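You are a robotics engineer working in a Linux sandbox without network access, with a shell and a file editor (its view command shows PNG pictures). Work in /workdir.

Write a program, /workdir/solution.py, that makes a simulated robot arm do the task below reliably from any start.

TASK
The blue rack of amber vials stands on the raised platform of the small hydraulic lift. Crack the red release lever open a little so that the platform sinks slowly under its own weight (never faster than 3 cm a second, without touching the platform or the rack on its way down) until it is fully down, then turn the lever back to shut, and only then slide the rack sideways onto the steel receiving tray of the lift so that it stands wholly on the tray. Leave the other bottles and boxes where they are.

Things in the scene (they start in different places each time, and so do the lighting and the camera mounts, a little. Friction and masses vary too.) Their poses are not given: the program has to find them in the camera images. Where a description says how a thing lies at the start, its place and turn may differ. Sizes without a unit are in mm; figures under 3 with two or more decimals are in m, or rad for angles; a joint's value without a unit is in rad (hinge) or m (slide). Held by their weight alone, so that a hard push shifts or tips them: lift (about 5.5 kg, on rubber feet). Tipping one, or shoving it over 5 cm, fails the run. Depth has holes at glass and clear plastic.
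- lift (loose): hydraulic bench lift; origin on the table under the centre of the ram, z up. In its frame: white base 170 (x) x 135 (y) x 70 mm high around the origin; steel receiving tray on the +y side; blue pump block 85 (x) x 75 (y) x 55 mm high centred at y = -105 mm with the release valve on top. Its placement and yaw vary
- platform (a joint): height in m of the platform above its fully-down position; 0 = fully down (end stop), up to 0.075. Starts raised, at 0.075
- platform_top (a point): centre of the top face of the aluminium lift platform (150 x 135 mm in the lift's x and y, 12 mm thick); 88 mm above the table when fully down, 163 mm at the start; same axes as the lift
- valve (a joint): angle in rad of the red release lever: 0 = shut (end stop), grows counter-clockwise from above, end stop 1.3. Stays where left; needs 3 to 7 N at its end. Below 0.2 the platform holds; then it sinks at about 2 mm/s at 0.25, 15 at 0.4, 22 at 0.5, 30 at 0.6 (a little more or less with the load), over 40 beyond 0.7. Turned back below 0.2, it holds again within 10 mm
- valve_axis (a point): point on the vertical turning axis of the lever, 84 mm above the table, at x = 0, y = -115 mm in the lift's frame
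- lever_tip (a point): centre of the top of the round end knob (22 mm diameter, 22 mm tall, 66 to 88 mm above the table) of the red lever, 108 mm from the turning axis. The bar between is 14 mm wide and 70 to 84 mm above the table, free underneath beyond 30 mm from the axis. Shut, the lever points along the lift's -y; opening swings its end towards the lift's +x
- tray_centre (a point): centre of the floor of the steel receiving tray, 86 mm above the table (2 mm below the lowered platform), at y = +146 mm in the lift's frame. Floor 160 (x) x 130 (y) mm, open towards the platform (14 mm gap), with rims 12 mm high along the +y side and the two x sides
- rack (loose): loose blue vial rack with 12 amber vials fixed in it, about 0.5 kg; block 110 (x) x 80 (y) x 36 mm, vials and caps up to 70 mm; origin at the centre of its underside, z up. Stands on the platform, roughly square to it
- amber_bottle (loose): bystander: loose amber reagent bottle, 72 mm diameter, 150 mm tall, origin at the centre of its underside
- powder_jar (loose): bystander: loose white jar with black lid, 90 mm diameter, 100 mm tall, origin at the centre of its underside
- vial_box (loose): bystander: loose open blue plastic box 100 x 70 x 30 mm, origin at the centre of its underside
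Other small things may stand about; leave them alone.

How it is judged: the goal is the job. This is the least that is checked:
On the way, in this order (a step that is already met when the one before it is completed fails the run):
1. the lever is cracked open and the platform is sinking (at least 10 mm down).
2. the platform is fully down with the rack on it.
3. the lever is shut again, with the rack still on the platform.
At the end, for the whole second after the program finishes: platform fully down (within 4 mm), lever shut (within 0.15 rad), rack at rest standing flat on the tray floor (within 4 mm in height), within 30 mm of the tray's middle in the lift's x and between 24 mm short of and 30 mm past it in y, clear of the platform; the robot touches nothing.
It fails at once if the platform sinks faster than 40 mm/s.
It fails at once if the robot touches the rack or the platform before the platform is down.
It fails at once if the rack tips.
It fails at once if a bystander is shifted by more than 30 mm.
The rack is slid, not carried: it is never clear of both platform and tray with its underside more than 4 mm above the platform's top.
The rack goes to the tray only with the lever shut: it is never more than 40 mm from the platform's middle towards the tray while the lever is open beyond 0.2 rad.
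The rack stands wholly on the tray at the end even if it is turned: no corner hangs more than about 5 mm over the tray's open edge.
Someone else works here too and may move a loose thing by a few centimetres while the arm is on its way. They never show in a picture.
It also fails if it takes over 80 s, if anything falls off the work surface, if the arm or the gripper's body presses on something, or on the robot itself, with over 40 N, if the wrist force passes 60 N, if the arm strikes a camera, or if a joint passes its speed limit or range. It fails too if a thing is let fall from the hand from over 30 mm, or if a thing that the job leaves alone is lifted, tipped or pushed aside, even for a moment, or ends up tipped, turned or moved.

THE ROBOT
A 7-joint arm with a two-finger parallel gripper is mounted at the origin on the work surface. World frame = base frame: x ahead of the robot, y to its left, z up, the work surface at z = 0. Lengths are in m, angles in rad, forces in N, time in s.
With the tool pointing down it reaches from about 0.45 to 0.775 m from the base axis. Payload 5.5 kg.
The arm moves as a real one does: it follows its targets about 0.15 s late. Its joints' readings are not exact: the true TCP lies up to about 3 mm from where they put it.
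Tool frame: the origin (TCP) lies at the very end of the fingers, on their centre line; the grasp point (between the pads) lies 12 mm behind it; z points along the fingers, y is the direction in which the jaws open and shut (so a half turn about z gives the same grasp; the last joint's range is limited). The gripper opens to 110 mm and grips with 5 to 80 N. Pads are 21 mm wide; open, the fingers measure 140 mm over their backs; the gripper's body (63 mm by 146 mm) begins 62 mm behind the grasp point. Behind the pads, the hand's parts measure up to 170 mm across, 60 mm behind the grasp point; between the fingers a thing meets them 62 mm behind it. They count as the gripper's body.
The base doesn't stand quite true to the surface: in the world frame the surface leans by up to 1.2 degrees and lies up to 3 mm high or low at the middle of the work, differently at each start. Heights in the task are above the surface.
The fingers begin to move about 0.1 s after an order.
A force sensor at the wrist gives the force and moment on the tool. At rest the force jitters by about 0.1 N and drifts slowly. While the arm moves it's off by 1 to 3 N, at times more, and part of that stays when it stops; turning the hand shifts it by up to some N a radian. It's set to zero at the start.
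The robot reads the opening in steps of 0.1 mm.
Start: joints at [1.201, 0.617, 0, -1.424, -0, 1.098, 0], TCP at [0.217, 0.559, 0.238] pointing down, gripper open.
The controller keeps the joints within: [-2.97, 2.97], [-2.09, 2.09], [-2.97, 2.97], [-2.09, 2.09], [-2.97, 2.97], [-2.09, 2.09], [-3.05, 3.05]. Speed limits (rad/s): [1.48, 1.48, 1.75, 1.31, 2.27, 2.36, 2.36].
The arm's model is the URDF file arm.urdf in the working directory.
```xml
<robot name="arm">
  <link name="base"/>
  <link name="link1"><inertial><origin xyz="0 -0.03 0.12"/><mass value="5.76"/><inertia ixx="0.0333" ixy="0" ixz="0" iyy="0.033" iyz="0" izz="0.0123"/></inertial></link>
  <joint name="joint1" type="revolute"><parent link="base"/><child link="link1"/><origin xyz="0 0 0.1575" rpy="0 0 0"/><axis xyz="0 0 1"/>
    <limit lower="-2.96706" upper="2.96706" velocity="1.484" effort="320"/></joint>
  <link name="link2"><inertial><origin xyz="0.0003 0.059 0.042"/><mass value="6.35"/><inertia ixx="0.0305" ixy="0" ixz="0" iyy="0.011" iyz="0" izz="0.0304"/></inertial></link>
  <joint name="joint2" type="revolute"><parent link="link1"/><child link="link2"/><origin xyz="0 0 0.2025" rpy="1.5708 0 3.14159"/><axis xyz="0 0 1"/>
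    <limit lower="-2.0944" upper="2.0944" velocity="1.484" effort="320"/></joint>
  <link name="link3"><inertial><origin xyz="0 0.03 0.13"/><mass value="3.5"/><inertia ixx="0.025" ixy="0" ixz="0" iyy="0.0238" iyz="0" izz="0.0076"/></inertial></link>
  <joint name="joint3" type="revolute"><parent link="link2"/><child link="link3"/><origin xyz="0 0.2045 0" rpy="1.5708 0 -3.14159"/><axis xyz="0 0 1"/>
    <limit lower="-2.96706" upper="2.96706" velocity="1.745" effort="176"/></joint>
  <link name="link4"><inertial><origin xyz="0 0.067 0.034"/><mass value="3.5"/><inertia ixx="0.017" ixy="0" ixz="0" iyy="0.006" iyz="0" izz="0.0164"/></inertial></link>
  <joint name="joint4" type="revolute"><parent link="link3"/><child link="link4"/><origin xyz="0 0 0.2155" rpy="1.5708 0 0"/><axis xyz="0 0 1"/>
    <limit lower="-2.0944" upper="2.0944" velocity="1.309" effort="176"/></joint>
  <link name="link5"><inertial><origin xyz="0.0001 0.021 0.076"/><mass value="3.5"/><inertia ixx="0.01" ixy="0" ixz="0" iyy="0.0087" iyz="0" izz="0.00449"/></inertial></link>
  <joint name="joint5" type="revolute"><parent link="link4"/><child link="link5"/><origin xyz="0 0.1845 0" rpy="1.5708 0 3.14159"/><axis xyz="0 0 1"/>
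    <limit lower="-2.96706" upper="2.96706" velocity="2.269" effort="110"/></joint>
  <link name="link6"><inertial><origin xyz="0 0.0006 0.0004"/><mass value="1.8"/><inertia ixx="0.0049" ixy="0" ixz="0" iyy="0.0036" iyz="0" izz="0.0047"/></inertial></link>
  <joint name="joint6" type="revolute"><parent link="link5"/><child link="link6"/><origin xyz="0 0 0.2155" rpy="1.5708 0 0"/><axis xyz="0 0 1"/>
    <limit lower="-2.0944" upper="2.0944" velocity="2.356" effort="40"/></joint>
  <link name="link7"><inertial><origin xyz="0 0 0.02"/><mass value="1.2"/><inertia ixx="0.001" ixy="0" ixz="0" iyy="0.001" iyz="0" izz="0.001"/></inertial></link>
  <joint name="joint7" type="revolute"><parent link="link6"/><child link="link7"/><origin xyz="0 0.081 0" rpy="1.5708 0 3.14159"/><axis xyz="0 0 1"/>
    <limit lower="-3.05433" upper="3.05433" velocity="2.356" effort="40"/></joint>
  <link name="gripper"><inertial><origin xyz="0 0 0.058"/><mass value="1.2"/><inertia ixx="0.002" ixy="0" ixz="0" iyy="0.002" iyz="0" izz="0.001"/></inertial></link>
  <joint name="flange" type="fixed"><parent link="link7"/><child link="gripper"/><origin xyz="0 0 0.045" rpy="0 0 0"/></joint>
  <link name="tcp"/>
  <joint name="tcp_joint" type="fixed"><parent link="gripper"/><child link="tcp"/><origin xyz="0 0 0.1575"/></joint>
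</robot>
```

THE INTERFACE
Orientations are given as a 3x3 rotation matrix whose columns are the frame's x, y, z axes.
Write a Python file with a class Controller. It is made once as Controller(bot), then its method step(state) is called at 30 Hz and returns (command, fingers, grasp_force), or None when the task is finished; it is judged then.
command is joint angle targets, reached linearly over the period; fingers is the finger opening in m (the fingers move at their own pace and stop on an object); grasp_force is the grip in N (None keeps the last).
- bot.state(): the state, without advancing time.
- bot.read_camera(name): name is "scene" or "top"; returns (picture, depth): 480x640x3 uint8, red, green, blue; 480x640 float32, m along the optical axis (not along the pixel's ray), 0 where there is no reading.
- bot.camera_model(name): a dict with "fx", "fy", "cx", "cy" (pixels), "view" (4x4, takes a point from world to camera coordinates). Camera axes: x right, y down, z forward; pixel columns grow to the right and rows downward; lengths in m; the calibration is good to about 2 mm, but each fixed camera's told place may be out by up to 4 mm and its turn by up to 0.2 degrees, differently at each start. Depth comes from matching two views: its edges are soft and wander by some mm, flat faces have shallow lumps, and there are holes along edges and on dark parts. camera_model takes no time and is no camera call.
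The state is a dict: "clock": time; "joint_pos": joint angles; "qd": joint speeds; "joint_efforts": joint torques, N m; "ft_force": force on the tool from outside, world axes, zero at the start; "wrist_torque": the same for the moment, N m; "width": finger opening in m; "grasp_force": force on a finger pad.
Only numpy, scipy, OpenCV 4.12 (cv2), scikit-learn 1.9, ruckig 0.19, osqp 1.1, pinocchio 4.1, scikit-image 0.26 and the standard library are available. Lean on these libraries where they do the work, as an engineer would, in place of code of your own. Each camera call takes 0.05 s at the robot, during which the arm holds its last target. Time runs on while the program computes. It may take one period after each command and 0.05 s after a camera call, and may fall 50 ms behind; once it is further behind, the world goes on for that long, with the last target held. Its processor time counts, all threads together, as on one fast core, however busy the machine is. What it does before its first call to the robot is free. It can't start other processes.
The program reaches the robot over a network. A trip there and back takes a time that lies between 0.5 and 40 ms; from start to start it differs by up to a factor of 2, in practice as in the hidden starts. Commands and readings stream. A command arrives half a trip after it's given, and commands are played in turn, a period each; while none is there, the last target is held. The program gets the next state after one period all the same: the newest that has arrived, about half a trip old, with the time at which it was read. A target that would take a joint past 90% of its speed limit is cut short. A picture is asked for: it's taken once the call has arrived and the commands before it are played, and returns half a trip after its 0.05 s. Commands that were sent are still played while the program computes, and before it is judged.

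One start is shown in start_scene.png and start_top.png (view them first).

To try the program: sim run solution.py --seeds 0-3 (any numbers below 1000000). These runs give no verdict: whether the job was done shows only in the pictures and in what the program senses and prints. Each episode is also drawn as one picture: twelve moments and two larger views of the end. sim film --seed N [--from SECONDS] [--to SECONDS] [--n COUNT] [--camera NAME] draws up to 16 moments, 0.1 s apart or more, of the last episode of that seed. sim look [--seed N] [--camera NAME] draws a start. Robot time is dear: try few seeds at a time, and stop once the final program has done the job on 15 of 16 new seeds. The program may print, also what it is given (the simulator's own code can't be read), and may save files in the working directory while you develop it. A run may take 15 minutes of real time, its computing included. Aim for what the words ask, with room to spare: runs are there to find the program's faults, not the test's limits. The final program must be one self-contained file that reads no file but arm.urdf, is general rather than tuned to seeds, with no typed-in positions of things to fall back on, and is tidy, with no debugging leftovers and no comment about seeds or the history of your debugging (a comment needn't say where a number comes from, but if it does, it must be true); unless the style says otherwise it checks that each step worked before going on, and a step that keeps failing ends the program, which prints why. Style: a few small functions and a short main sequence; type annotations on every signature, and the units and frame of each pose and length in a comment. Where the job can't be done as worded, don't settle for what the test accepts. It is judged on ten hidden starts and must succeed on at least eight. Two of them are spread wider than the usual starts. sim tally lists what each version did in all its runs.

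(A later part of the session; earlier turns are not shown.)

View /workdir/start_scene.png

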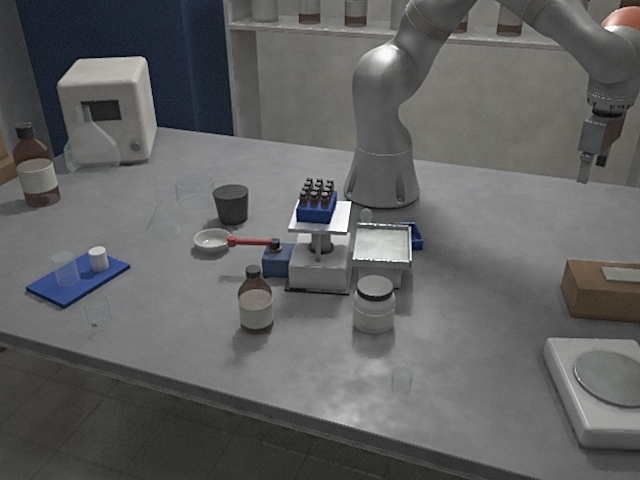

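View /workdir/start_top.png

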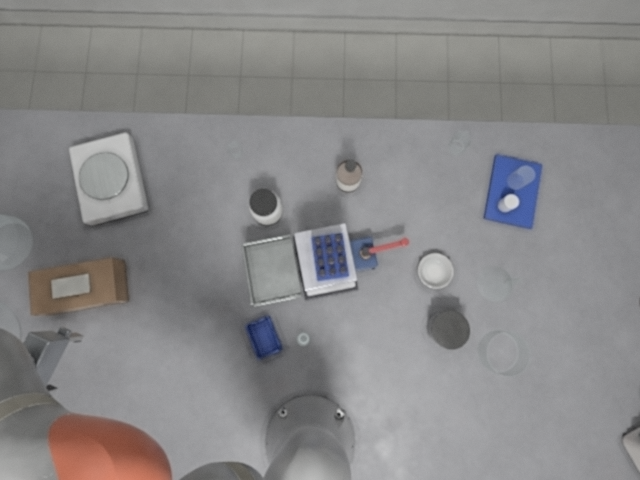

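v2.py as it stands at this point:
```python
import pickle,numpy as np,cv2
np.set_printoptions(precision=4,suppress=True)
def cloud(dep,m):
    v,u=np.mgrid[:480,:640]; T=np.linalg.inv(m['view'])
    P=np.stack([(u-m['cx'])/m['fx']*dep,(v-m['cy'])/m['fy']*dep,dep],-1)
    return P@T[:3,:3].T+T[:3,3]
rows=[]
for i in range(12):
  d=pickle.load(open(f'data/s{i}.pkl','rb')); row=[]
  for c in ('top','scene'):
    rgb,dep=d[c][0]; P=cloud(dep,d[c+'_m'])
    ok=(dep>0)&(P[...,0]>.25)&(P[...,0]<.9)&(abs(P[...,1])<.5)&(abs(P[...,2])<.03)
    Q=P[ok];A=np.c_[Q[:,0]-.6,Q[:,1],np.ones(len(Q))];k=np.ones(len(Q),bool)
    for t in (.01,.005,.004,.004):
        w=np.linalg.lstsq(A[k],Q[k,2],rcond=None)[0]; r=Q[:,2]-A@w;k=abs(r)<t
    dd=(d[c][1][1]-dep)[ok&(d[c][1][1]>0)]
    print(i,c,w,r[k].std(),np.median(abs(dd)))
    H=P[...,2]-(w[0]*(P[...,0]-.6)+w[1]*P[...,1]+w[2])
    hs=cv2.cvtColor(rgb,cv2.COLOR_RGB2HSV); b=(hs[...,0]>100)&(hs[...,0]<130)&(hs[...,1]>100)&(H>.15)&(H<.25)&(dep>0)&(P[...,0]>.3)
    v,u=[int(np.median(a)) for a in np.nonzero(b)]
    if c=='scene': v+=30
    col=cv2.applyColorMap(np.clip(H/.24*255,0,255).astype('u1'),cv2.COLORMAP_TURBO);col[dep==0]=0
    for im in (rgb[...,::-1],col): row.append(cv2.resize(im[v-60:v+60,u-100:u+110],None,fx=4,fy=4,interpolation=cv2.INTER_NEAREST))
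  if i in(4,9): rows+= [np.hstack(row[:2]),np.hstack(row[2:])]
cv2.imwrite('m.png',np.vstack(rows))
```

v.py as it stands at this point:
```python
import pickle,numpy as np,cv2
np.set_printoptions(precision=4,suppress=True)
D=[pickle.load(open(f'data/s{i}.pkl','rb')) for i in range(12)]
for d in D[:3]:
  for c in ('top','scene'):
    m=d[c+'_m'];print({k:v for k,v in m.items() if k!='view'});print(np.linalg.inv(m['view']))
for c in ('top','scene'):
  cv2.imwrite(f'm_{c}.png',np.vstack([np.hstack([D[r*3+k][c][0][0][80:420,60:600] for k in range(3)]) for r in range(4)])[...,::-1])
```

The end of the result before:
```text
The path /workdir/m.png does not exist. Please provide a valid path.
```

```bash
cd /workdir; sed -i 's/    v,u=\[int.*/    if c=="top": C=P[b].mean(0)\n    m=d[c+"_m"];p=m["view"]@np.r_[C,1];u=int(p[0]\/p[2]*m["fx"]+m["cx"]);v=int(p[1]\/p[2]*m["fy"]+m["cy"])/' v2.py; python v2.py
```

View /workdir/m.png

```text
0 top [-0.0004  0.0121  0.0022] 0.0020065254761766874 0.0025160909
0 scene [-0.0052  0.0132  0.008 ] 0.0018739672878999812 0.0028018951
1 top [-0.0183  0.0028  0.0013] 0.0020310508977310704 0.002595067
1 scene [-0.0163  0.0005 -0.003 ] 0.0018686045686039914 0.0027867556
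2 top [0.0064 0.014  0.0052] 0.002010574708409183 0.0025874376
2 scene [ 0.0027  0.0181 -0.0059] 0.0019240051100888492 0.0029892921
3 top [0.0192 0.0032 0.0002] 0.002032293128119159 0.0026114583
3 scene [ 0.0203  0.0043 -0.0023] 0.0019238277883744954 0.002874732
4 top [-0.0137 -0.004  -0.0016] 0.0020300579725466873 0.0026140213
4 scene [-0.0146 -0.0023  0.0057] 0.001894505714356971 0.0028779507
5 top [-0.0011  0.0174 -0.0016] 0.002024345269850062 0.0025689602
5 scene [-0.0033  0.0153  0.0022] 0.0019197053942198912 0.0029435158
6 top [-0.0145  0.0001  0.0007] 0.002022988860631021 0.0025587678
/workdir/v2.py:20: RuntimeWarning: Mean of empty slice.
  if c=="top": C=P[b].mean(0)
numpy/_core/_methods.py:136: RuntimeWarning: invalid value encountered in divide
  ret = um.true_divide(
Traceback (most recent call last):
  File "/workdir/v2.py", line 21, in <module>
    m=d[c+"_m"];p=m["view"]@np.r_[C,1];u=int(p[0]/p[2]*m["fx"]+m["cx"]);v=int(p[1]/p[2]*m["fy"]+m["cy"])
                                         ~~~^^^^^^^^^^^^^^^^^^^^^^^^^^^
ValueError: cannot convert float NaN to integer
```

```text
The path /workdir/m.png does not exist. Please provide a valid path.
```

```bash
cd /workdir; sed -i 's/hs\[...,1\]>100/hs[...,1]>60/; s/i in(4,9)/i in(6,9)/' v2.py; python v2.py
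```

View /workdir/m.png

```text
0 top [-0.0004  0.0121  0.0022] 0.0020065254761766874 0.0025160909
0 scene [-0.0052  0.0132  0.008 ] 0.0018739672878999812 0.0028018951
1 top [-0.0183  0.0028  0.0013] 0.0020310508977310704 0.002595067
1 scene [-0.0163  0.0005 -0.003 ] 0.0018686045686039914 0.0027867556
2 top [0.0064 0.014  0.0052] 0.002010574708409183 0.0025874376
2 scene [ 0.0027  0.0181 -0.0059] 0.0019240051100888492 0.0029892921
3 top [0.0192 0.0032 0.0002] 0.002032293128119159 0.0026114583
3 scene [ 0.0203  0.0043 -0.0023] 0.0019238277883744954 0.002874732
4 top [-0.0137 -0.004  -0.0016] 0.0020300579725466873 0.0026140213
4 scene [-0.0146 -0.0023  0.0057] 0.001894505714356971 0.0028779507
5 top [-0.0011  0.0174 -0.0016] 0.002024345269850062 0.0025689602
5 scene [-0.0033  0.0153  0.0022] 0.0019197053942198912 0.0029435158
6 top [-0.0145  0.0001  0.0007] 0.002022988860631021 0.0025587678
6 scene [-0.0138  0.0032  0.0033] 0.0019165115173410056 0.002821982
7 top [0.0108 0.0154 0.0039] 0.0020269591245639634 0.0025644302
7 scene [0.0053 0.0173 0.0061] 0.0018184004936655862 0.0027443767
8 top [-0.0077 -0.0017 -0.0021] 0.0020094752984285576 0.0025782585
8 scene [-0.0069 -0.0042 -0.0017] 0.001891450205751055 0.0029056072
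9 top [-0.0136 -0.0072 -0.0001] 0.002026929254208916 0.00261724
9 scene [-0.0146 -0.0043 -0.0019] 0.001901556300013155 0.0028016567
10 top [-0.0153  0.0096 -0.0005] 0.0020299707280136275 0.0026257038
10 scene [-0.0112  0.0082 -0.0014] 0.0018784760358513954 0.0028717518
11 top [ 0.0043 -0.0076 -0.0011] 0.002031027119686137 0.002636671
11 scene [ 0.0045 -0.0067 -0.0019] 0.001898250273881353 0.002833128
```

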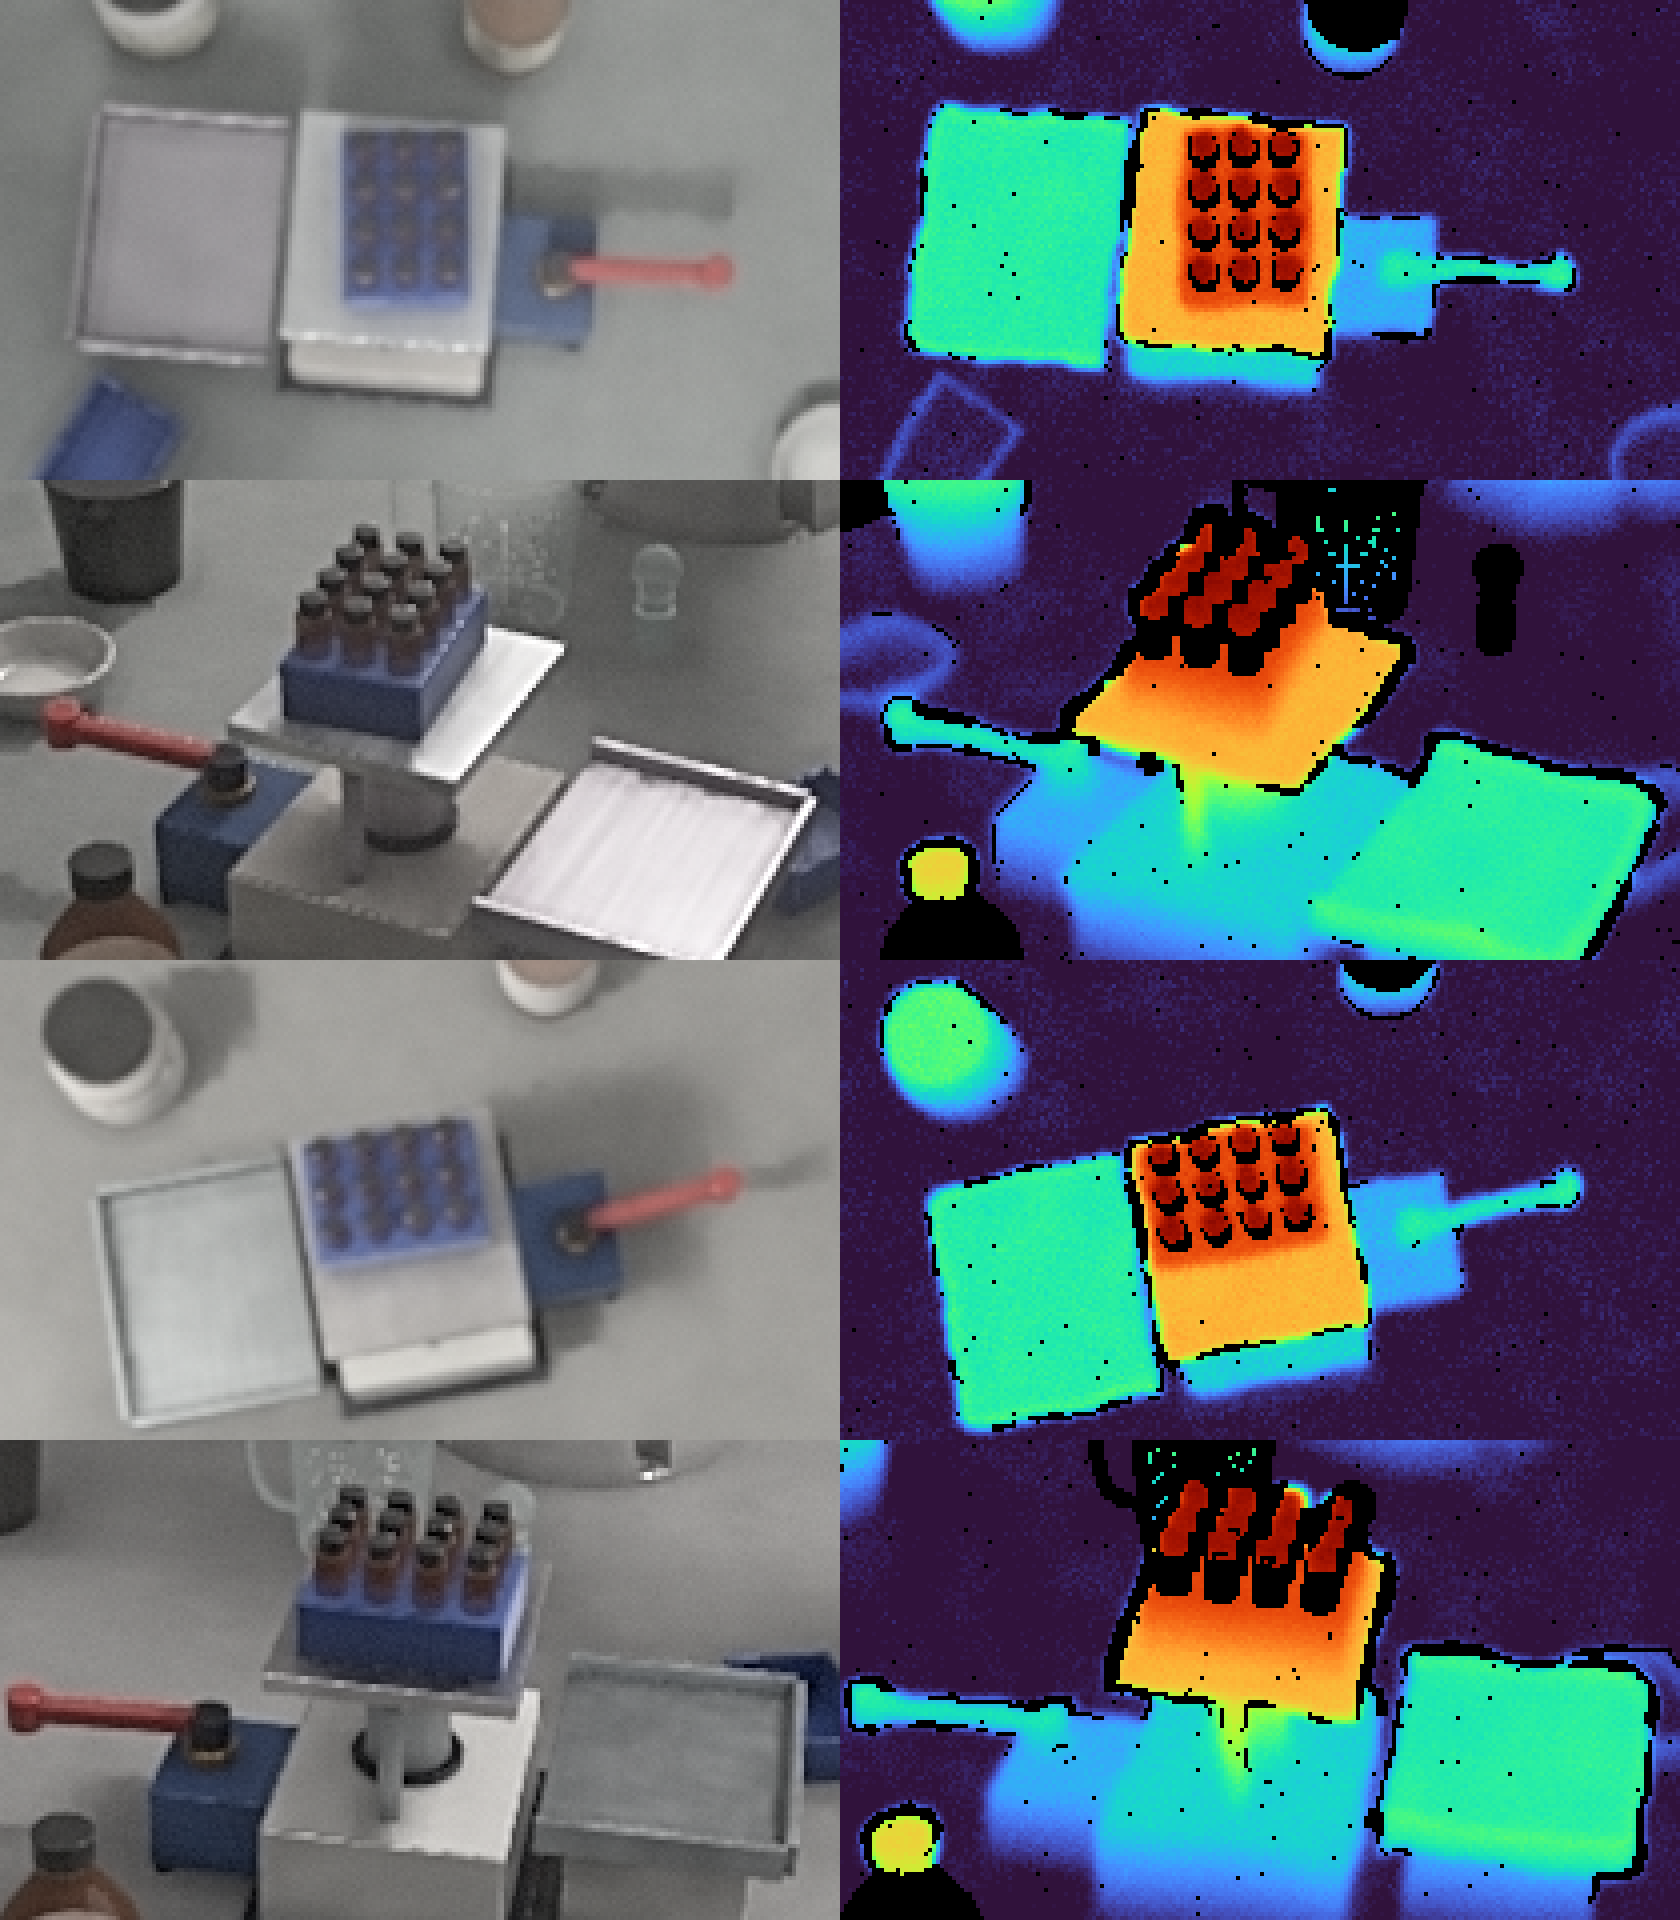

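```bash
cd /workdir; cat > solution.py <<'E'
"""Lower the hydraulic lift with its release lever, shut the lever, slide the rack onto the tray.

Units are m, rad, s and N throughout. Frames:
  world: the robot's base frame.
  table: the world frame tilted and shifted so that the measured work surface is z = 0.
  lift:  on the table under the ram, z up, +y towards the tray.
A "place" is (x, y, yaw) and a hand "pose" is (x, y, z, yaw) of the TCP, both in the table frame
unless said otherwise. The hand always points down; its yaw is the direction in which the jaws move.
"""
from collections.abc import Callable, Generator, Iterable, Iterator
from typing import Any, NamedTuple

import cv2
import numpy as np
import pinocchio as pin
import ruckig
from numpy.typing import ArrayLike
from scipy.optimize import least_squares
from scipy.spatial.transform import Rotation
from scipy.special import expit

Command = tuple[np.ndarray, float, float]  # joint targets (rad), finger opening (m), grip (N)
Steps = Generator[Command, None, Any]  # one command a period, then a result


class Face(NamedTuple):
    """A level rectangle: centre and size (m, its owner's frame), height (m above the table)."""
    centre: tuple[float, float]
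    size: tuple[float, float]
    height: float


TRAY = Face((0.0, 0.146), (0.160, 0.130), 0.086)  # the floor
TRAY_OUTLINE = Face((0.0, 0.1475), (0.166, 0.133), 0.090)  # floor and rims together
PUMP = Face((0.0, -0.105), (0.085, 0.075), 0.055)
PLATFORM = Face((0.0, 0.0), (0.150, 0.135), 0.088)  # fully down
RACK = Face((0.0, 0.0), (0.110, 0.080), 0.124)  # top of the block, on the lowered platform
VIAL_TOP = 0.158  # m above the table, on the lowered platform
VALVE_AXIS = np.array([0.0, -0.115])  # m, lift frame
LEVER_LENGTH = 0.108  # m, axis to knob
LEVER_TOP = 0.084  # m above the table
KNOB_WIDTH = 0.022  # m

TRAVEL_Z = 0.31  # TCP heights, m above the table
KNOB_HOVER_Z, KNOB_GRIP_Z = 0.115, 0.068
RACK_HOVER_Z, RACK_GRIP_Z = 0.185, 0.105
TRAVEL_REACH = (0.50, 0.68)  # m from the base axis, at the travel height
KNOB_OPENING, FULL_OPENING = 0.060, 0.110  # m between the pads
RACK_PLAY = 0.002  # m left between the jaws and the rack, so that it rests on its own weight

CRACK_ANGLE, WIDEST_ANGLE = 0.34, 0.48  # rad of the lever
SHUT_ANGLE = 0.07  # rad; a lever seen within this counts as shut
SINK_RATES = (0.005, 0.020)  # m/s; the lever is trimmed to keep the platform between these
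DOWN_TOLERANCE = 0.004  # m of platform height
MOVED = 0.005  # m; a thing that differs by more between two looks has been moved

PERIOD = 1 / 30  # s
JOINT_SPEEDS = 0.6 * np.array([1.48, 1.48, 1.75, 1.31, 2.27, 2.36, 2.36])  # rad/s
ATTEMPTS = 3


class Failure(Exception):
    """A step did not work; the message says why."""


# ---------------------------------------------------------------- geometry

def rotation(yaw: float) -> np.ndarray:
    """The 2x2 matrix of a turn by yaw (rad)."""
    return np.array([[np.cos(yaw), -np.sin(yaw)], [np.sin(yaw), np.cos(yaw)]])


def to_table(place: np.ndarray, xy: ArrayLike) -> np.ndarray:
    """Points (m) from the frame of the thing at place to the table frame."""
    return np.asarray(xy) @ rotation(place[2]).T + place[:2]


def to_local(place: np.ndarray, xy: np.ndarray) -> np.ndarray:
    """Points (m) from the table frame to the frame of the thing at place."""
    return (xy - place[:2]) @ rotation(place[2])


def nearest_half_turn(yaw: float, reference: float) -> float:
    """The angle (rad) closest to reference that differs from yaw by whole half turns."""
    return yaw - np.pi * round((yaw - reference) / np.pi)


def bearing(xy: np.ndarray) -> float:
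    """Direction (rad) of a point as seen from the origin of its frame."""
    return float(np.arctan2(xy[1], xy[0]))


def inset(face: Face, xy: np.ndarray) -> np.ndarray:
    """How far (m) points in the face's frame lie inside its edge; negative outside."""
    return np.min(np.array(face.size) / 2 - np.abs(xy - face.centre), axis=-1)


def knob_pose(lift: np.ndarray, angle: float, z: float = KNOB_GRIP_Z) -> np.ndarray:
    """Hand pose at height z (m) with the jaws across the knob of the lever at angle (rad)."""
    knob = VALVE_AXIS + rotation(angle) @ [0.0, -LEVER_LENGTH]
    yaw = nearest_half_turn(lift[2], bearing(to_table(lift, VALVE_AXIS)) + np.pi / 2)
    return np.array([*to_table(lift, knob), z, yaw + angle])


def ramp(start: ArrayLike, goal: ArrayLike, speed: ArrayLike) -> Iterator[np.ndarray]:
    """A smooth straight move from rest to rest, one point a period; speed is per coordinate."""
    start, goal, speed = (np.atleast_1d(a).astype(float) for a in (start, goal, speed))
    request, path = ruckig.InputParameter(len(start)), ruckig.Trajectory(len(start))
    request.current_position, request.target_position = start, goal
    request.max_velocity, request.max_acceleration, request.max_jerk = speed, 3 * speed, 20 * speed
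    request.synchronization = ruckig.Synchronization.Phase
    ruckig.Ruckig(len(start)).calculate(request, path)
    for time in np.arange(PERIOD, path.duration, PERIOD):
        yield np.array(path.at_time(time)[0])
    yield goal


# ---------------------------------------------------------------- perception

class View(NamedTuple):
    """The pixels of one picture, in the table frame."""
    eye: np.ndarray  # camera position, m
    rays: np.ndarray  # direction of each pixel
    points: np.ndarray  # m; NaN where there is no depth
    colour: np.ndarray

    def at_height(self, height: float, mask: np.ndarray) -> np.ndarray:
        """Where (x, y in m) the rays of the masked pixels cross the given height (m)."""
        rays = self.rays[mask]
        return self.eye[:2] + rays[:, :2] * (height - self.eye[2]) / rays[:, 2:]

    def between(self, low: float, high: float) -> np.ndarray:
        """The points between two heights (m)."""
        return self.points[(self.points[..., 2] > low) & (self.points[..., 2] < high)]


def take_view(bot: Any, camera: str, table: pin.SE3) -> View:
    """Take a picture; table is the table frame's placement in the world frame."""
    colour, depth = bot.read_camera(camera)
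    model = bot.camera_model(camera)
    mount = np.linalg.inv(np.asarray(model["view"]) @ table.homogeneous)
    row, column = np.indices(depth.shape)
    rays = np.dstack([(column - model["cx"]) / model["fx"], (row - model["cy"]) / model["fy"],
                      np.ones(depth.shape)]) @ mount[:3, :3].T
    points = mount[:3, 3] + rays * np.where(depth > 0, depth, np.nan)[..., None]
    return View(mount[:3, 3], rays, points, colour)


def find_table(world_view: View) -> pin.SE3:
    """The table frame's placement in the world frame, from a view in the world frame."""
    points = world_view.between(-0.025, 0.025)[::15]
    points = points[np.hypot(points[:, 0], points[:, 1]) < 0.85]
    terms = np.column_stack([points[:, :2], np.ones(len(points))])
    slope_x, slope_y, height = least_squares(lambda plane: terms @ plane - points[:, 2],
                                             np.zeros(3), loss="cauchy", f_scale=0.003).x
    return pin.SE3(Rotation.from_rotvec([slope_y, -slope_x, 0]).as_matrix(), np.array([0, 0, height]))


def fit_faces(view: View, faces: list[Face], guess: np.ndarray, blur: float) -> tuple[np.ndarray, float]:
    """The place near guess where a thing's faces match the depth, and the worst face's match (0..1).

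    A pixel at a face's height should fall inside the face and a lower one outside; a higher one may
    hide it and says nothing. Edges are softened by blur (m).
    """
    heights, samples = view.points[..., 2], []
    for face in faces:
        usable = heights < face.height + 0.012
        xy = view.at_height(face.height, usable)
        near = np.hypot(*(xy - to_table(guess, face.centre)).T) < np.hypot(*face.size) / 2 + 5 * blur
        samples.append((face, xy[near], heights[usable][near] > face.height - 0.012))
    if any(level.sum() < 50 for _, _, level in samples):
        return guess, 0.0

    def misfit(place: np.ndarray) -> np.ndarray:
        return np.concatenate([expit(inset(face, to_local(place, xy)) / blur) - level
                               for face, xy, level in samples])

    place = least_squares(misfit, guess, x_scale=[0.01, 0.01, 0.1], ftol=1e-5, max_nfev=30).x
    inside = [level[inset(face, to_local(place, xy)) > 0] for face, xy, level in samples]
    return place, min(level.sum() / max(len(level), 100) for level in inside)


def red_pixels(view: View) -> np.ndarray:
    """Mask of the pixels that have the lever's colour."""
    hue, saturation, value = cv2.split(cv2.cvtColor(view.colour, cv2.COLOR_RGB2HSV))
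    return ((hue < 8) | (hue > 168)) & (saturation > 60) & (value > 50)


def lift_guesses(view: View) -> Iterator[np.ndarray]:
    """Rough places of the lift: each red patch at the lever's height, taken either way round."""
    count, labels, stats, _ = cv2.connectedComponentsWithStats(red_pixels(view).astype(np.uint8))
    level = np.abs(view.points[..., 2] - LEVER_TOP) < 0.02
    for label in range(1, count):
        if 40 < stats[label, cv2.CC_STAT_AREA] < 1000 and np.sum(labels[level] == label) > 15:
            xy = view.at_height(LEVER_TOP, labels == label)
            across = bearing(np.linalg.eigh(np.cov(xy.T))[1][:, 0])
            middle = VALVE_AXIS - [0.0, 0.6 * LEVER_LENGTH]
            for yaw in (across, across + np.pi):
                yield np.array([*(xy.mean(axis=0) - rotation(yaw) @ middle), yaw])


def find_lift(view: View, last: np.ndarray | None = None) -> np.ndarray:
    """The lift's place; last is where it was seen before."""
    guesses = list(lift_guesses(view)) + ([] if last is None else [last])
    fits = [fit_faces(view, [TRAY_OUTLINE, PUMP], guess, 0.008) for guess in guesses]
    lift, match = max(fits, key=lambda fit: fit[1], default=(None, 0.0))
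    if match > 0.6:
        platform = PLATFORM._replace(height=PLATFORM.height + platform_rise(view, lift))
        lift, match = fit_faces(view, [TRAY_OUTLINE, PUMP, platform], lift, 0.002)
    if match < 0.75:
        raise Failure("the lift is not to be seen")
    return lift


def platform_rise(view: View, lift: np.ndarray) -> float:
    """Height (m) of the platform above its fully-down position, measured against the tray floor."""
    points = view.between(0.075, 0.25)
    xy = to_local(lift, points[:, :2])
    floor, deck = points[inset(TRAY, xy) > 0.01, 2], points[inset(PLATFORM, xy) > 0.006, 2]
    if min(len(floor), len(deck)) < 300:
        raise Failure("the platform or the tray is hidden")
    return lowest_level(deck) - lowest_level(floor) - (PLATFORM.height - TRAY.height)


def lowest_level(heights: np.ndarray) -> float:
    """Height (m) of a surface, from heights that also include what stands on it."""
    return float(np.median(heights[np.abs(heights - np.percentile(heights, 20, method="lower")) < 0.007]))


def lever_angle(view: View, lift: np.ndarray) -> float:
    """How far (rad) the lever is open."""
    xy = to_local(lift, view.at_height(LEVER_TOP, red_pixels(view))) - VALVE_AXIS
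    radii, angles = np.hypot(*xy.T), np.arctan2(xy[:, 0], -xy[:, 1])
    lever = (radii > 0.04) & (radii < LEVER_LENGTH + KNOB_WIDTH / 2) & (angles > -0.3) & (angles < 1.5)
    if lever.sum() < 30:
        raise Failure("the lever is hidden")
    return float(np.median(angles[lever]))


def rack_points(view: View, lift: np.ndarray) -> np.ndarray:
    """Points (x, y in m, table frame) of the rack on the lowered platform or the tray."""
    xy = view.between(RACK.height - 0.012, VIAL_TOP + 0.005)[:, :2]
    local = to_local(lift, xy)
    xy = xy[(inset(PLATFORM, local) > -0.04) | (inset(TRAY, local) > 0)]
    if len(xy) < 100:
        raise Failure("the rack is not to be seen on the lift")
    return xy[np.hypot(*(xy - np.median(xy, axis=0)).T) < 0.09]


def find_rack(view: View, lift: np.ndarray) -> np.ndarray:
    """The rack's place, once the platform is down."""
    xy = rack_points(view, lift)
    guess = np.array([*xy.mean(axis=0), bearing(np.linalg.eigh(np.cov(xy.T))[1][:, 1])])
    rack, match = fit_faces(view, [RACK], guess, 0.002)
    if match < 0.7:
        raise Failure("what stands on the lift does not look like the rack")
    return rack


def tray_margin(lift: np.ndarray, rack: np.ndarray) -> float:
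    """How far (m) the rack's worst corner lies inside the tray floor."""
    corners = np.array([[1, 1], [1, -1], [-1, 1], [-1, -1]]) * RACK.size / 2
    return float(inset(TRAY, to_local(lift, to_table(rack, corners))).min())


# ---------------------------------------------------------------- motion

class Robot:
    """The arm, its gripper and the cameras, as seen from the table frame."""

    def __init__(self, bot: Any) -> None:
        self.model = pin.buildModelFromUrdf("arm.urdf")
        self.data = self.model.createData()
        self.tcp = self.model.getFrameId("tcp")
        self.bot = bot
        self.state = bot.state()
        self.table = pin.SE3.Identity()  # the table frame in the world frame, once measured
        self.joints = np.array(self.state["joint_pos"])  # rad, as last ordered
        self.opening, self.grip = FULL_OPENING, 5.0  # m and N, as last ordered

    def look(self, camera: str = "top") -> View:
        return take_view(self.bot, camera, self.table)

    def force(self) -> np.ndarray:
        """Force (N, table frame) on the tool."""
        return self.table.rotation.T @ self.state["ft_force"]

    def pose(self) -> np.ndarray:
        """The hand pose last ordered."""
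        pin.framesForwardKinematics(self.model, self.data, self.joints)
        hand = self.table.actInv(self.data.oMf[self.tcp])
        return np.array([*hand.translation, bearing(hand.rotation[:, 1])])

    def solve(self, pose: np.ndarray, seed: np.ndarray) -> np.ndarray:
        """Joint angles (rad) near seed for a hand pose; joint 3 is held, which keeps the elbow up."""
        down = Rotation.from_euler("xz", [np.pi, pose[3] + np.pi / 2]).as_matrix()
        goal, joints = self.table * pin.SE3(down, pose[:3]), seed.copy()
        limit = self.model.upperPositionLimit - 0.02
        for _ in range(100):
            pin.framesForwardKinematics(self.model, self.data, joints)
            error = pin.log6(self.data.oMf[self.tcp].actInv(goal)).vector
            if np.linalg.norm(error) < 1e-5:
                return joints
            jacobian = pin.computeFrameJacobian(self.model, self.data, joints, self.tcp)
            jacobian[:, 2] = 0.0
            change = np.linalg.lstsq(jacobian, error, rcond=1e-4)[0]
            joints = np.clip(joints + change * min(1.0, 0.2 / np.abs(change).max()), -limit, limit)
        raise Failure(f"the point {pose[:3].round(3)} m is out of reach")

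    def wait(self, duration: float = PERIOD) -> Steps:
        """Send the present orders for a duration (s)."""
        for _ in range(round(duration / PERIOD)):
            yield self.joints, self.opening, self.grip

    def follow(self, poses: Iterable[np.ndarray], max_force: float = np.inf) -> Steps:
        """Pass through hand poses; stop and return False if the force changes by over max_force (N)."""
        before = self.force()
        for pose in poses:
            if np.linalg.norm(self.force() - before) > max_force:
                self.joints = np.array(self.state["joint_pos"])
                yield from self.wait(0.3)
                return False
            self.joints = self.solve(pose, self.joints)
            yield from self.wait()
        yield from self.wait(0.2)
        return True

    def move(self, pose: np.ndarray, speed: float = 0.2, max_force: float = np.inf) -> Steps:
        """Go straight to a hand pose at speed (m/s); fail on meeting over max_force (N)."""
        start = self.pose()
        start[3] = np.unwrap([pose[3], start[3]])[1]
        if not (yield from self.follow(ramp(start, pose, [speed, speed, speed, 0.6]), max_force)):
            raise Failure(f"the hand met something at {self.pose()[:3].round(3)} m")

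    def move_to_height(self, z: float, speed: float = 0.2, max_force: float = np.inf) -> Steps:
        """Go straight up or down to z (m above the table)."""
        x, y, _, yaw = self.pose()
        yield from self.move(np.array([x, y, z, yaw]), speed, max_force)

    def travel(self, pose: np.ndarray) -> Steps:
        """Go to a hand pose by rising, swinging over everything and coming down."""
        yield from self.move_to_height(TRAVEL_Z - 0.12 if np.hypot(*self.pose()[:2]) > TRAVEL_REACH[1] else TRAVEL_Z)
        yield from self.move(overhead(self.pose()))
        seed = self.joints.copy()
        seed[0], seed[6] = bearing(pose), 0.0
        for self.joints in ramp(self.joints, self.solve(overhead(pose), seed), JOINT_SPEEDS):
            yield from self.wait()
        yield from self.move(pose)

    def fingers(self, opening: float, grip: float, speed: float = 0.04) -> Steps:
        """Bring the fingers to an opening (m) at speed (m/s), pressing with at most grip (N)."""
        self.grip = grip
        for (self.opening,) in ramp(self.state["width"], opening, speed):
            yield from self.wait()
        yield from self.wait(0.3)


def overhead(pose: np.ndarray) -> np.ndarray:
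    """The hand pose at travel height, within easy reach, that is nearest to pose."""
    reach = np.hypot(*pose[:2])
    return np.array([*(pose[:2] * np.clip(reach, *TRAVEL_REACH) / reach), TRAVEL_Z, pose[3]])


# ---------------------------------------------------------------- the job

def stand_back(robot: Robot, lift: np.ndarray) -> Steps:
    """Take the arm out of the top camera's view of the lift, on the lever's side."""
    side = np.sign(bearing(knob_pose(lift, 0.0)) - bearing(lift))
    direction = bearing(lift) + 0.8 * side
    xy = rotation(direction) @ [TRAVEL_REACH[0], 0.0]
    yield from robot.travel(np.array([*xy, TRAVEL_Z, direction + np.pi / 2]))


def let_go(robot: Robot) -> Steps:
    """Open the fingers enough to be clear of whatever is between them."""
    yield from robot.fingers(min(robot.state["width"] + 0.016, FULL_OPENING), robot.grip)


def grip_knob(robot: Robot, lift: np.ndarray, angle: float) -> Steps:
    """Grip the knob of the lever at angle (rad); return the lift's place, corrected by touch."""
    robot.opening = KNOB_OPENING
    yield from robot.travel(knob_pose(lift, angle, KNOB_HOVER_Z))
    for _ in range(ATTEMPTS):
        lift = find_lift(robot.look(), lift)
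        hover = knob_pose(lift, angle, KNOB_HOVER_Z)
        if np.linalg.norm((hover - robot.pose())[:3]) < MOVED:
            break
        yield from robot.move(hover)
    else:
        raise Failure("the lift keeps moving")
    yield from robot.move(knob_pose(lift, angle), 0.03, 8.0)
    untouched = robot.force()
    yield from robot.fingers(KNOB_WIDTH - 0.008, 5.0, 0.03)
    # A finger that meets the knob early stalls the jaws: give way to it by half the slack.
    jaws = rotation(robot.pose()[3])[:, 0]
    slack = max(robot.state["width"] - KNOB_WIDTH, 0.0)
    lift = lift + [*(jaws * np.sign((robot.force() - untouched) @ jaws) * slack / 2), 0.0]
    yield from robot.move(knob_pose(lift, angle), 0.02, 20.0)
    robot.grip = 12.0
    yield from robot.wait(0.3)
    if abs(robot.state["width"] - KNOB_WIDTH) > 0.003:
        raise Failure(f"the fingers closed to {robot.state['width']:.3f} m, not on the knob")
    return lift


def turn_lever(robot: Robot, lift: np.ndarray, start: float, goal: float,
               speed: float = 0.25, max_force: float = 25.0) -> Steps:
    """Turn the gripped lever between two angles (rad) at speed (rad/s); False if it resists."""
    poses = (knob_pose(lift, angle) for (angle,) in ramp(start, goal, speed))
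    return (yield from robot.follow(poses, max_force))


def let_sink(robot: Robot, lift: np.ndarray, angle: float) -> Steps:
    """Crack the gripped lever open from angle (rad) and watch the platform sink to its stop."""
    goal, deadline = CRACK_ANGLE, robot.state["clock"] + 25.0
    while robot.state["clock"] < deadline:
        if not (yield from turn_lever(robot, lift, angle, goal)):
            raise Failure("the lever is stuck")
        angle = goal
        start, before = robot.state["clock"], platform_rise(robot.look(), lift)
        yield from robot.wait(0.6)
        end, rise = robot.state["clock"], platform_rise(robot.look(), lift)
        rate = (before - rise) / (end - start)
        if max(before, rise) < DOWN_TOLERANCE and rate < 0.001:
            return
        if rate > SINK_RATES[1]:
            goal -= 0.05
        elif rate < SINK_RATES[0] and rise > 2 * DOWN_TOLERANCE:
            goal = min(goal + 0.04, WIDEST_ANGLE)
    raise Failure("the platform does not come down")


def shut_lever(robot: Robot, lift: np.ndarray) -> Steps:
    """Turn the gripped lever back, the last part slowly until its end stop is felt."""
    angle = bearing(to_local(lift, robot.pose()[:2]) - VALVE_AXIS) + np.pi / 2
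    nearly_shut = min(angle, 0.10)
    if (yield from turn_lever(robot, lift, angle, nearly_shut)):
        yield from turn_lever(robot, lift, nearly_shut, -0.10, 0.05, 5.0)


def lower_platform(robot: Robot) -> Steps:
    """Let the platform down and shut the lever, then check both in a clear view."""
    view = robot.look()
    lift = find_lift(view)
    angle = lever_angle(view, lift)
    angle = angle if angle > SHUT_ANGLE else 0.0
    lift = yield from grip_knob(robot, lift, angle)
    if platform_rise(view, find_lift(view)) > DOWN_TOLERANCE:
        try:
            yield from let_sink(robot, lift, angle)
        except Failure:
            yield from shut_lever(robot, lift)
            raise
    yield from shut_lever(robot, lift)
    yield from let_go(robot)
    yield from stand_back(robot, lift)
    view = robot.look()
    lift = find_lift(view, lift)
    rise, angle = platform_rise(view, lift), lever_angle(view, lift)
    outcome = f"the platform is at {rise:.4f} m and the lever at {angle:.3f} rad"
    if rise > DOWN_TOLERANCE or angle > SHUT_ANGLE:
        raise Failure(outcome)
    print(outcome)
E
cat > off.py <<'E'
import pickle,time,numpy as np,glob
from solution import *
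import solution as S
np.set_printoptions(precision=4,suppress=True)
class B:
    def __init__(s,d): s.d=d;s.k=0
    def read_camera(s,c): s.k+=1;return s.d[c][s.k%3]
    def camera_model(s,c): return s.d[c+'_m']
    def state(s): return s.d['state']
S.RACK=RACK._replace(height=.199);S.VIAL_TOP+=.075
for i in range(12):
    r=Robot(B(pickle.load(open(f'data/s{i}.pkl','rb'))))
    r.table=find_table(r.look())
    for k in range(2):
        t=time.process_time();v=r.look();t1=time.process_time();L=find_lift(v);t2=time.process_time()
        R=find_rack(v,L)
        print(i,L,'m %.2f'%fit_faces(v,[TRAY_OUTLINE,PUMP],L,.002)[1],'rise %.4f ang %.3f'%(platform_rise(v,L),lever_angle(v,L)),'rack',to_local(L,R[:2]),'%.3f m %.2f'%(nearest_half_turn(R[2]-L[2],0),fit_faces(v,[S.RACK],R,.002)[1]),'knob r %.3f'%np.hypot(*knob_pose(L,0)[:2]),rack_points(r.look('scene'),L).mean(0)-R[:2],'%.2f %.2f'%(t1-t,t2-t1))
print(r.pose(), bearing(r.pose()))
E
python off.py
```

```text
0 [ 0.5957 -0.0661  5.985 ] m 0.96 rise 0.0757 ang 0.090 rack [-0.0076  0.0079] 0.108 m 0.96 knob r 0.599 [0.0141 0.0089] 0.01 0.11
0 [ 0.5954 -0.0657  5.9856] m 0.96 rise 0.0752 ang 0.093 rack [-0.0072  0.0076] 0.105 m 0.93 knob r 0.599 [0.0157 0.0081] 0.01 0.11
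1 [ 0.4969 -0.0192  0.2673] m 0.92 rise 0.0750 ang 0.054 rack [ 0.0062 -0.0055] -0.127 m 0.91 knob r 0.603 [0.0221 0.0057] 0.01 0.13
1 [ 0.4975 -0.0193  0.2663] m 0.90 rise 0.0737 ang 0.051 rack [ 0.0066 -0.0055] -0.120 m 0.89 knob r 0.604 [0.0239 0.0045] 0.02 0.21
2 [0.4983 0.0645 6.0358] m 0.92 rise 0.0738 ang 0.079 rack [-0.0058 -0.0107] 0.031 m 0.91 knob r 0.469 [0.0077 0.0026] 0.03 0.16
2 [0.4984 0.0646 6.0275] m 0.92 rise 0.0737 ang 0.099 rack [-0.0061 -0.0112] 0.057 m 0.88 knob r 0.467 [0.0084 0.0028] 0.02 0.21
3 [ 0.6191 -0.0255  0.0436] m 0.97 rise 0.0756 ang 0.053 rack [-0.001  -0.0109] -0.072 m 0.91 knob r 0.676 [0.0187 0.011 ] 0.02 0.13
3 [ 0.6189 -0.0259  0.0469] m 0.98 rise 0.0751 ang 0.048 rack [-0.0005 -0.0108] -0.082 m 0.87 knob r 0.677 [0.0187 0.0115] 0.00 0.09
4 [ 0.5821 -0.0083  6.0296] m 0.92 rise 0.0752 ang 0.033 rack [ 0.0047 -0.0112] 0.007 m 0.89 knob r 0.572 [0.0227 0.0115] 0.00 0.10
4 [ 0.582  -0.0084  6.0238] m 0.89 rise 0.0755 ang 0.050 rack [ 0.005  -0.0115] 0.031 m 0.88 knob r 0.571 [0.0224 0.0117] 0.01 0.11
5 [0.6175 0.1235 6.1443] m 0.93 rise 0.0754 ang 0.067 rack [-0.0019 -0.0128] 0.126 m 0.91 knob r 0.595 [0.027  0.0073] 0.00 0.10
5 [0.6175 0.1237 6.1452] m 0.94 rise 0.0754 ang 0.066 rack [-0.0019 -0.0126] 0.129 m 0.91 knob r 0.595 [0.0252 0.0077] 0.00 0.10
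6 [ 0.6177 -0.0207  6.2051] m 0.90 rise 0.0755 ang 0.085 rack [ 0.002  -0.0103] 0.094 m 0.95 knob r 0.648 [0.0276 0.0098] 0.00 0.10
6 [ 0.6177 -0.0204  6.2075] m 0.92 rise 0.0754 ang 0.076 rack [ 0.0027 -0.0104] 0.084 m 0.97 knob r 0.648 [0.0267 0.0103] 0.00 0.10
7 [0.4504 0.0485 6.1193] m 0.91 rise 0.0755 ang 0.078 rack [-0.0112  0.0035] -0.018 m 0.87 knob r 0.448 [0.0288 0.0092] 0.01 0.30
7 [0.4498 0.0475 6.1161] m 0.91 rise 0.0753 ang 0.094 rack [-0.0099  0.0048] 0.001 m 0.93 knob r 0.447 [0.0275 0.0091] 0.02 0.81
8 [0.5169 0.088  0.1651] m 0.97 rise 0.0753 ang 0.049 rack [0.0018 0.0096] -0.045 m 0.96 knob r 0.569 [0.0277 0.0111] 0.02 0.31
8 [0.5166 0.0881 0.1614] m 0.93 rise 0.0752 ang 0.060 rack [0.0017 0.0091] -0.043 m 0.95 knob r 0.568 [0.0288 0.0121] 0.02 0.37
9 [0.5972 0.066  0.1559] m 0.96 rise 0.0745 ang 0.102 rack [0.0176 0.0012] 1.548 m 0.97 knob r 0.650 [0.0099 0.0064] 0.02 0.15
9 [0.5971 0.0656 0.1571] m 0.96 rise 0.0744 ang 0.102 rack [0.018  0.0016] 1.535 m 0.96 knob r 0.651 [0.0094 0.0081] 0.00 0.10
10 [ 0.5901 -0.091   6.0664] m 0.92 rise 0.0755 ang 0.032 rack [0.004 0.002] 0.141 m 0.93 knob r 0.624 [0.02   0.0149] 0.01 0.10
10 [ 0.5905 -0.0913  6.0619] m 0.94 rise 0.0746 ang 0.040 rack [0.0037 0.0023] 0.156 m 0.93 knob r 0.623 [0.0194 0.0145] 0.01 0.11
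11 [0.4889 0.0137 5.9979] m 0.97 rise 0.0749 ang 0.088 rack [-0.0085 -0.0117] 0.031 m 0.86 knob r 0.471 [0.02   0.0053] 0.01 0.10
11 [0.4887 0.0141 5.9992] m 0.96 rise 0.0749 ang 0.088 rack [-0.0087 -0.0121] 0.037 m 0.89 knob r 0.471 [0.0237 0.0058] 0.00 0.65
[0.218  0.5577 0.2445 2.7718] 1.198123139967925
```

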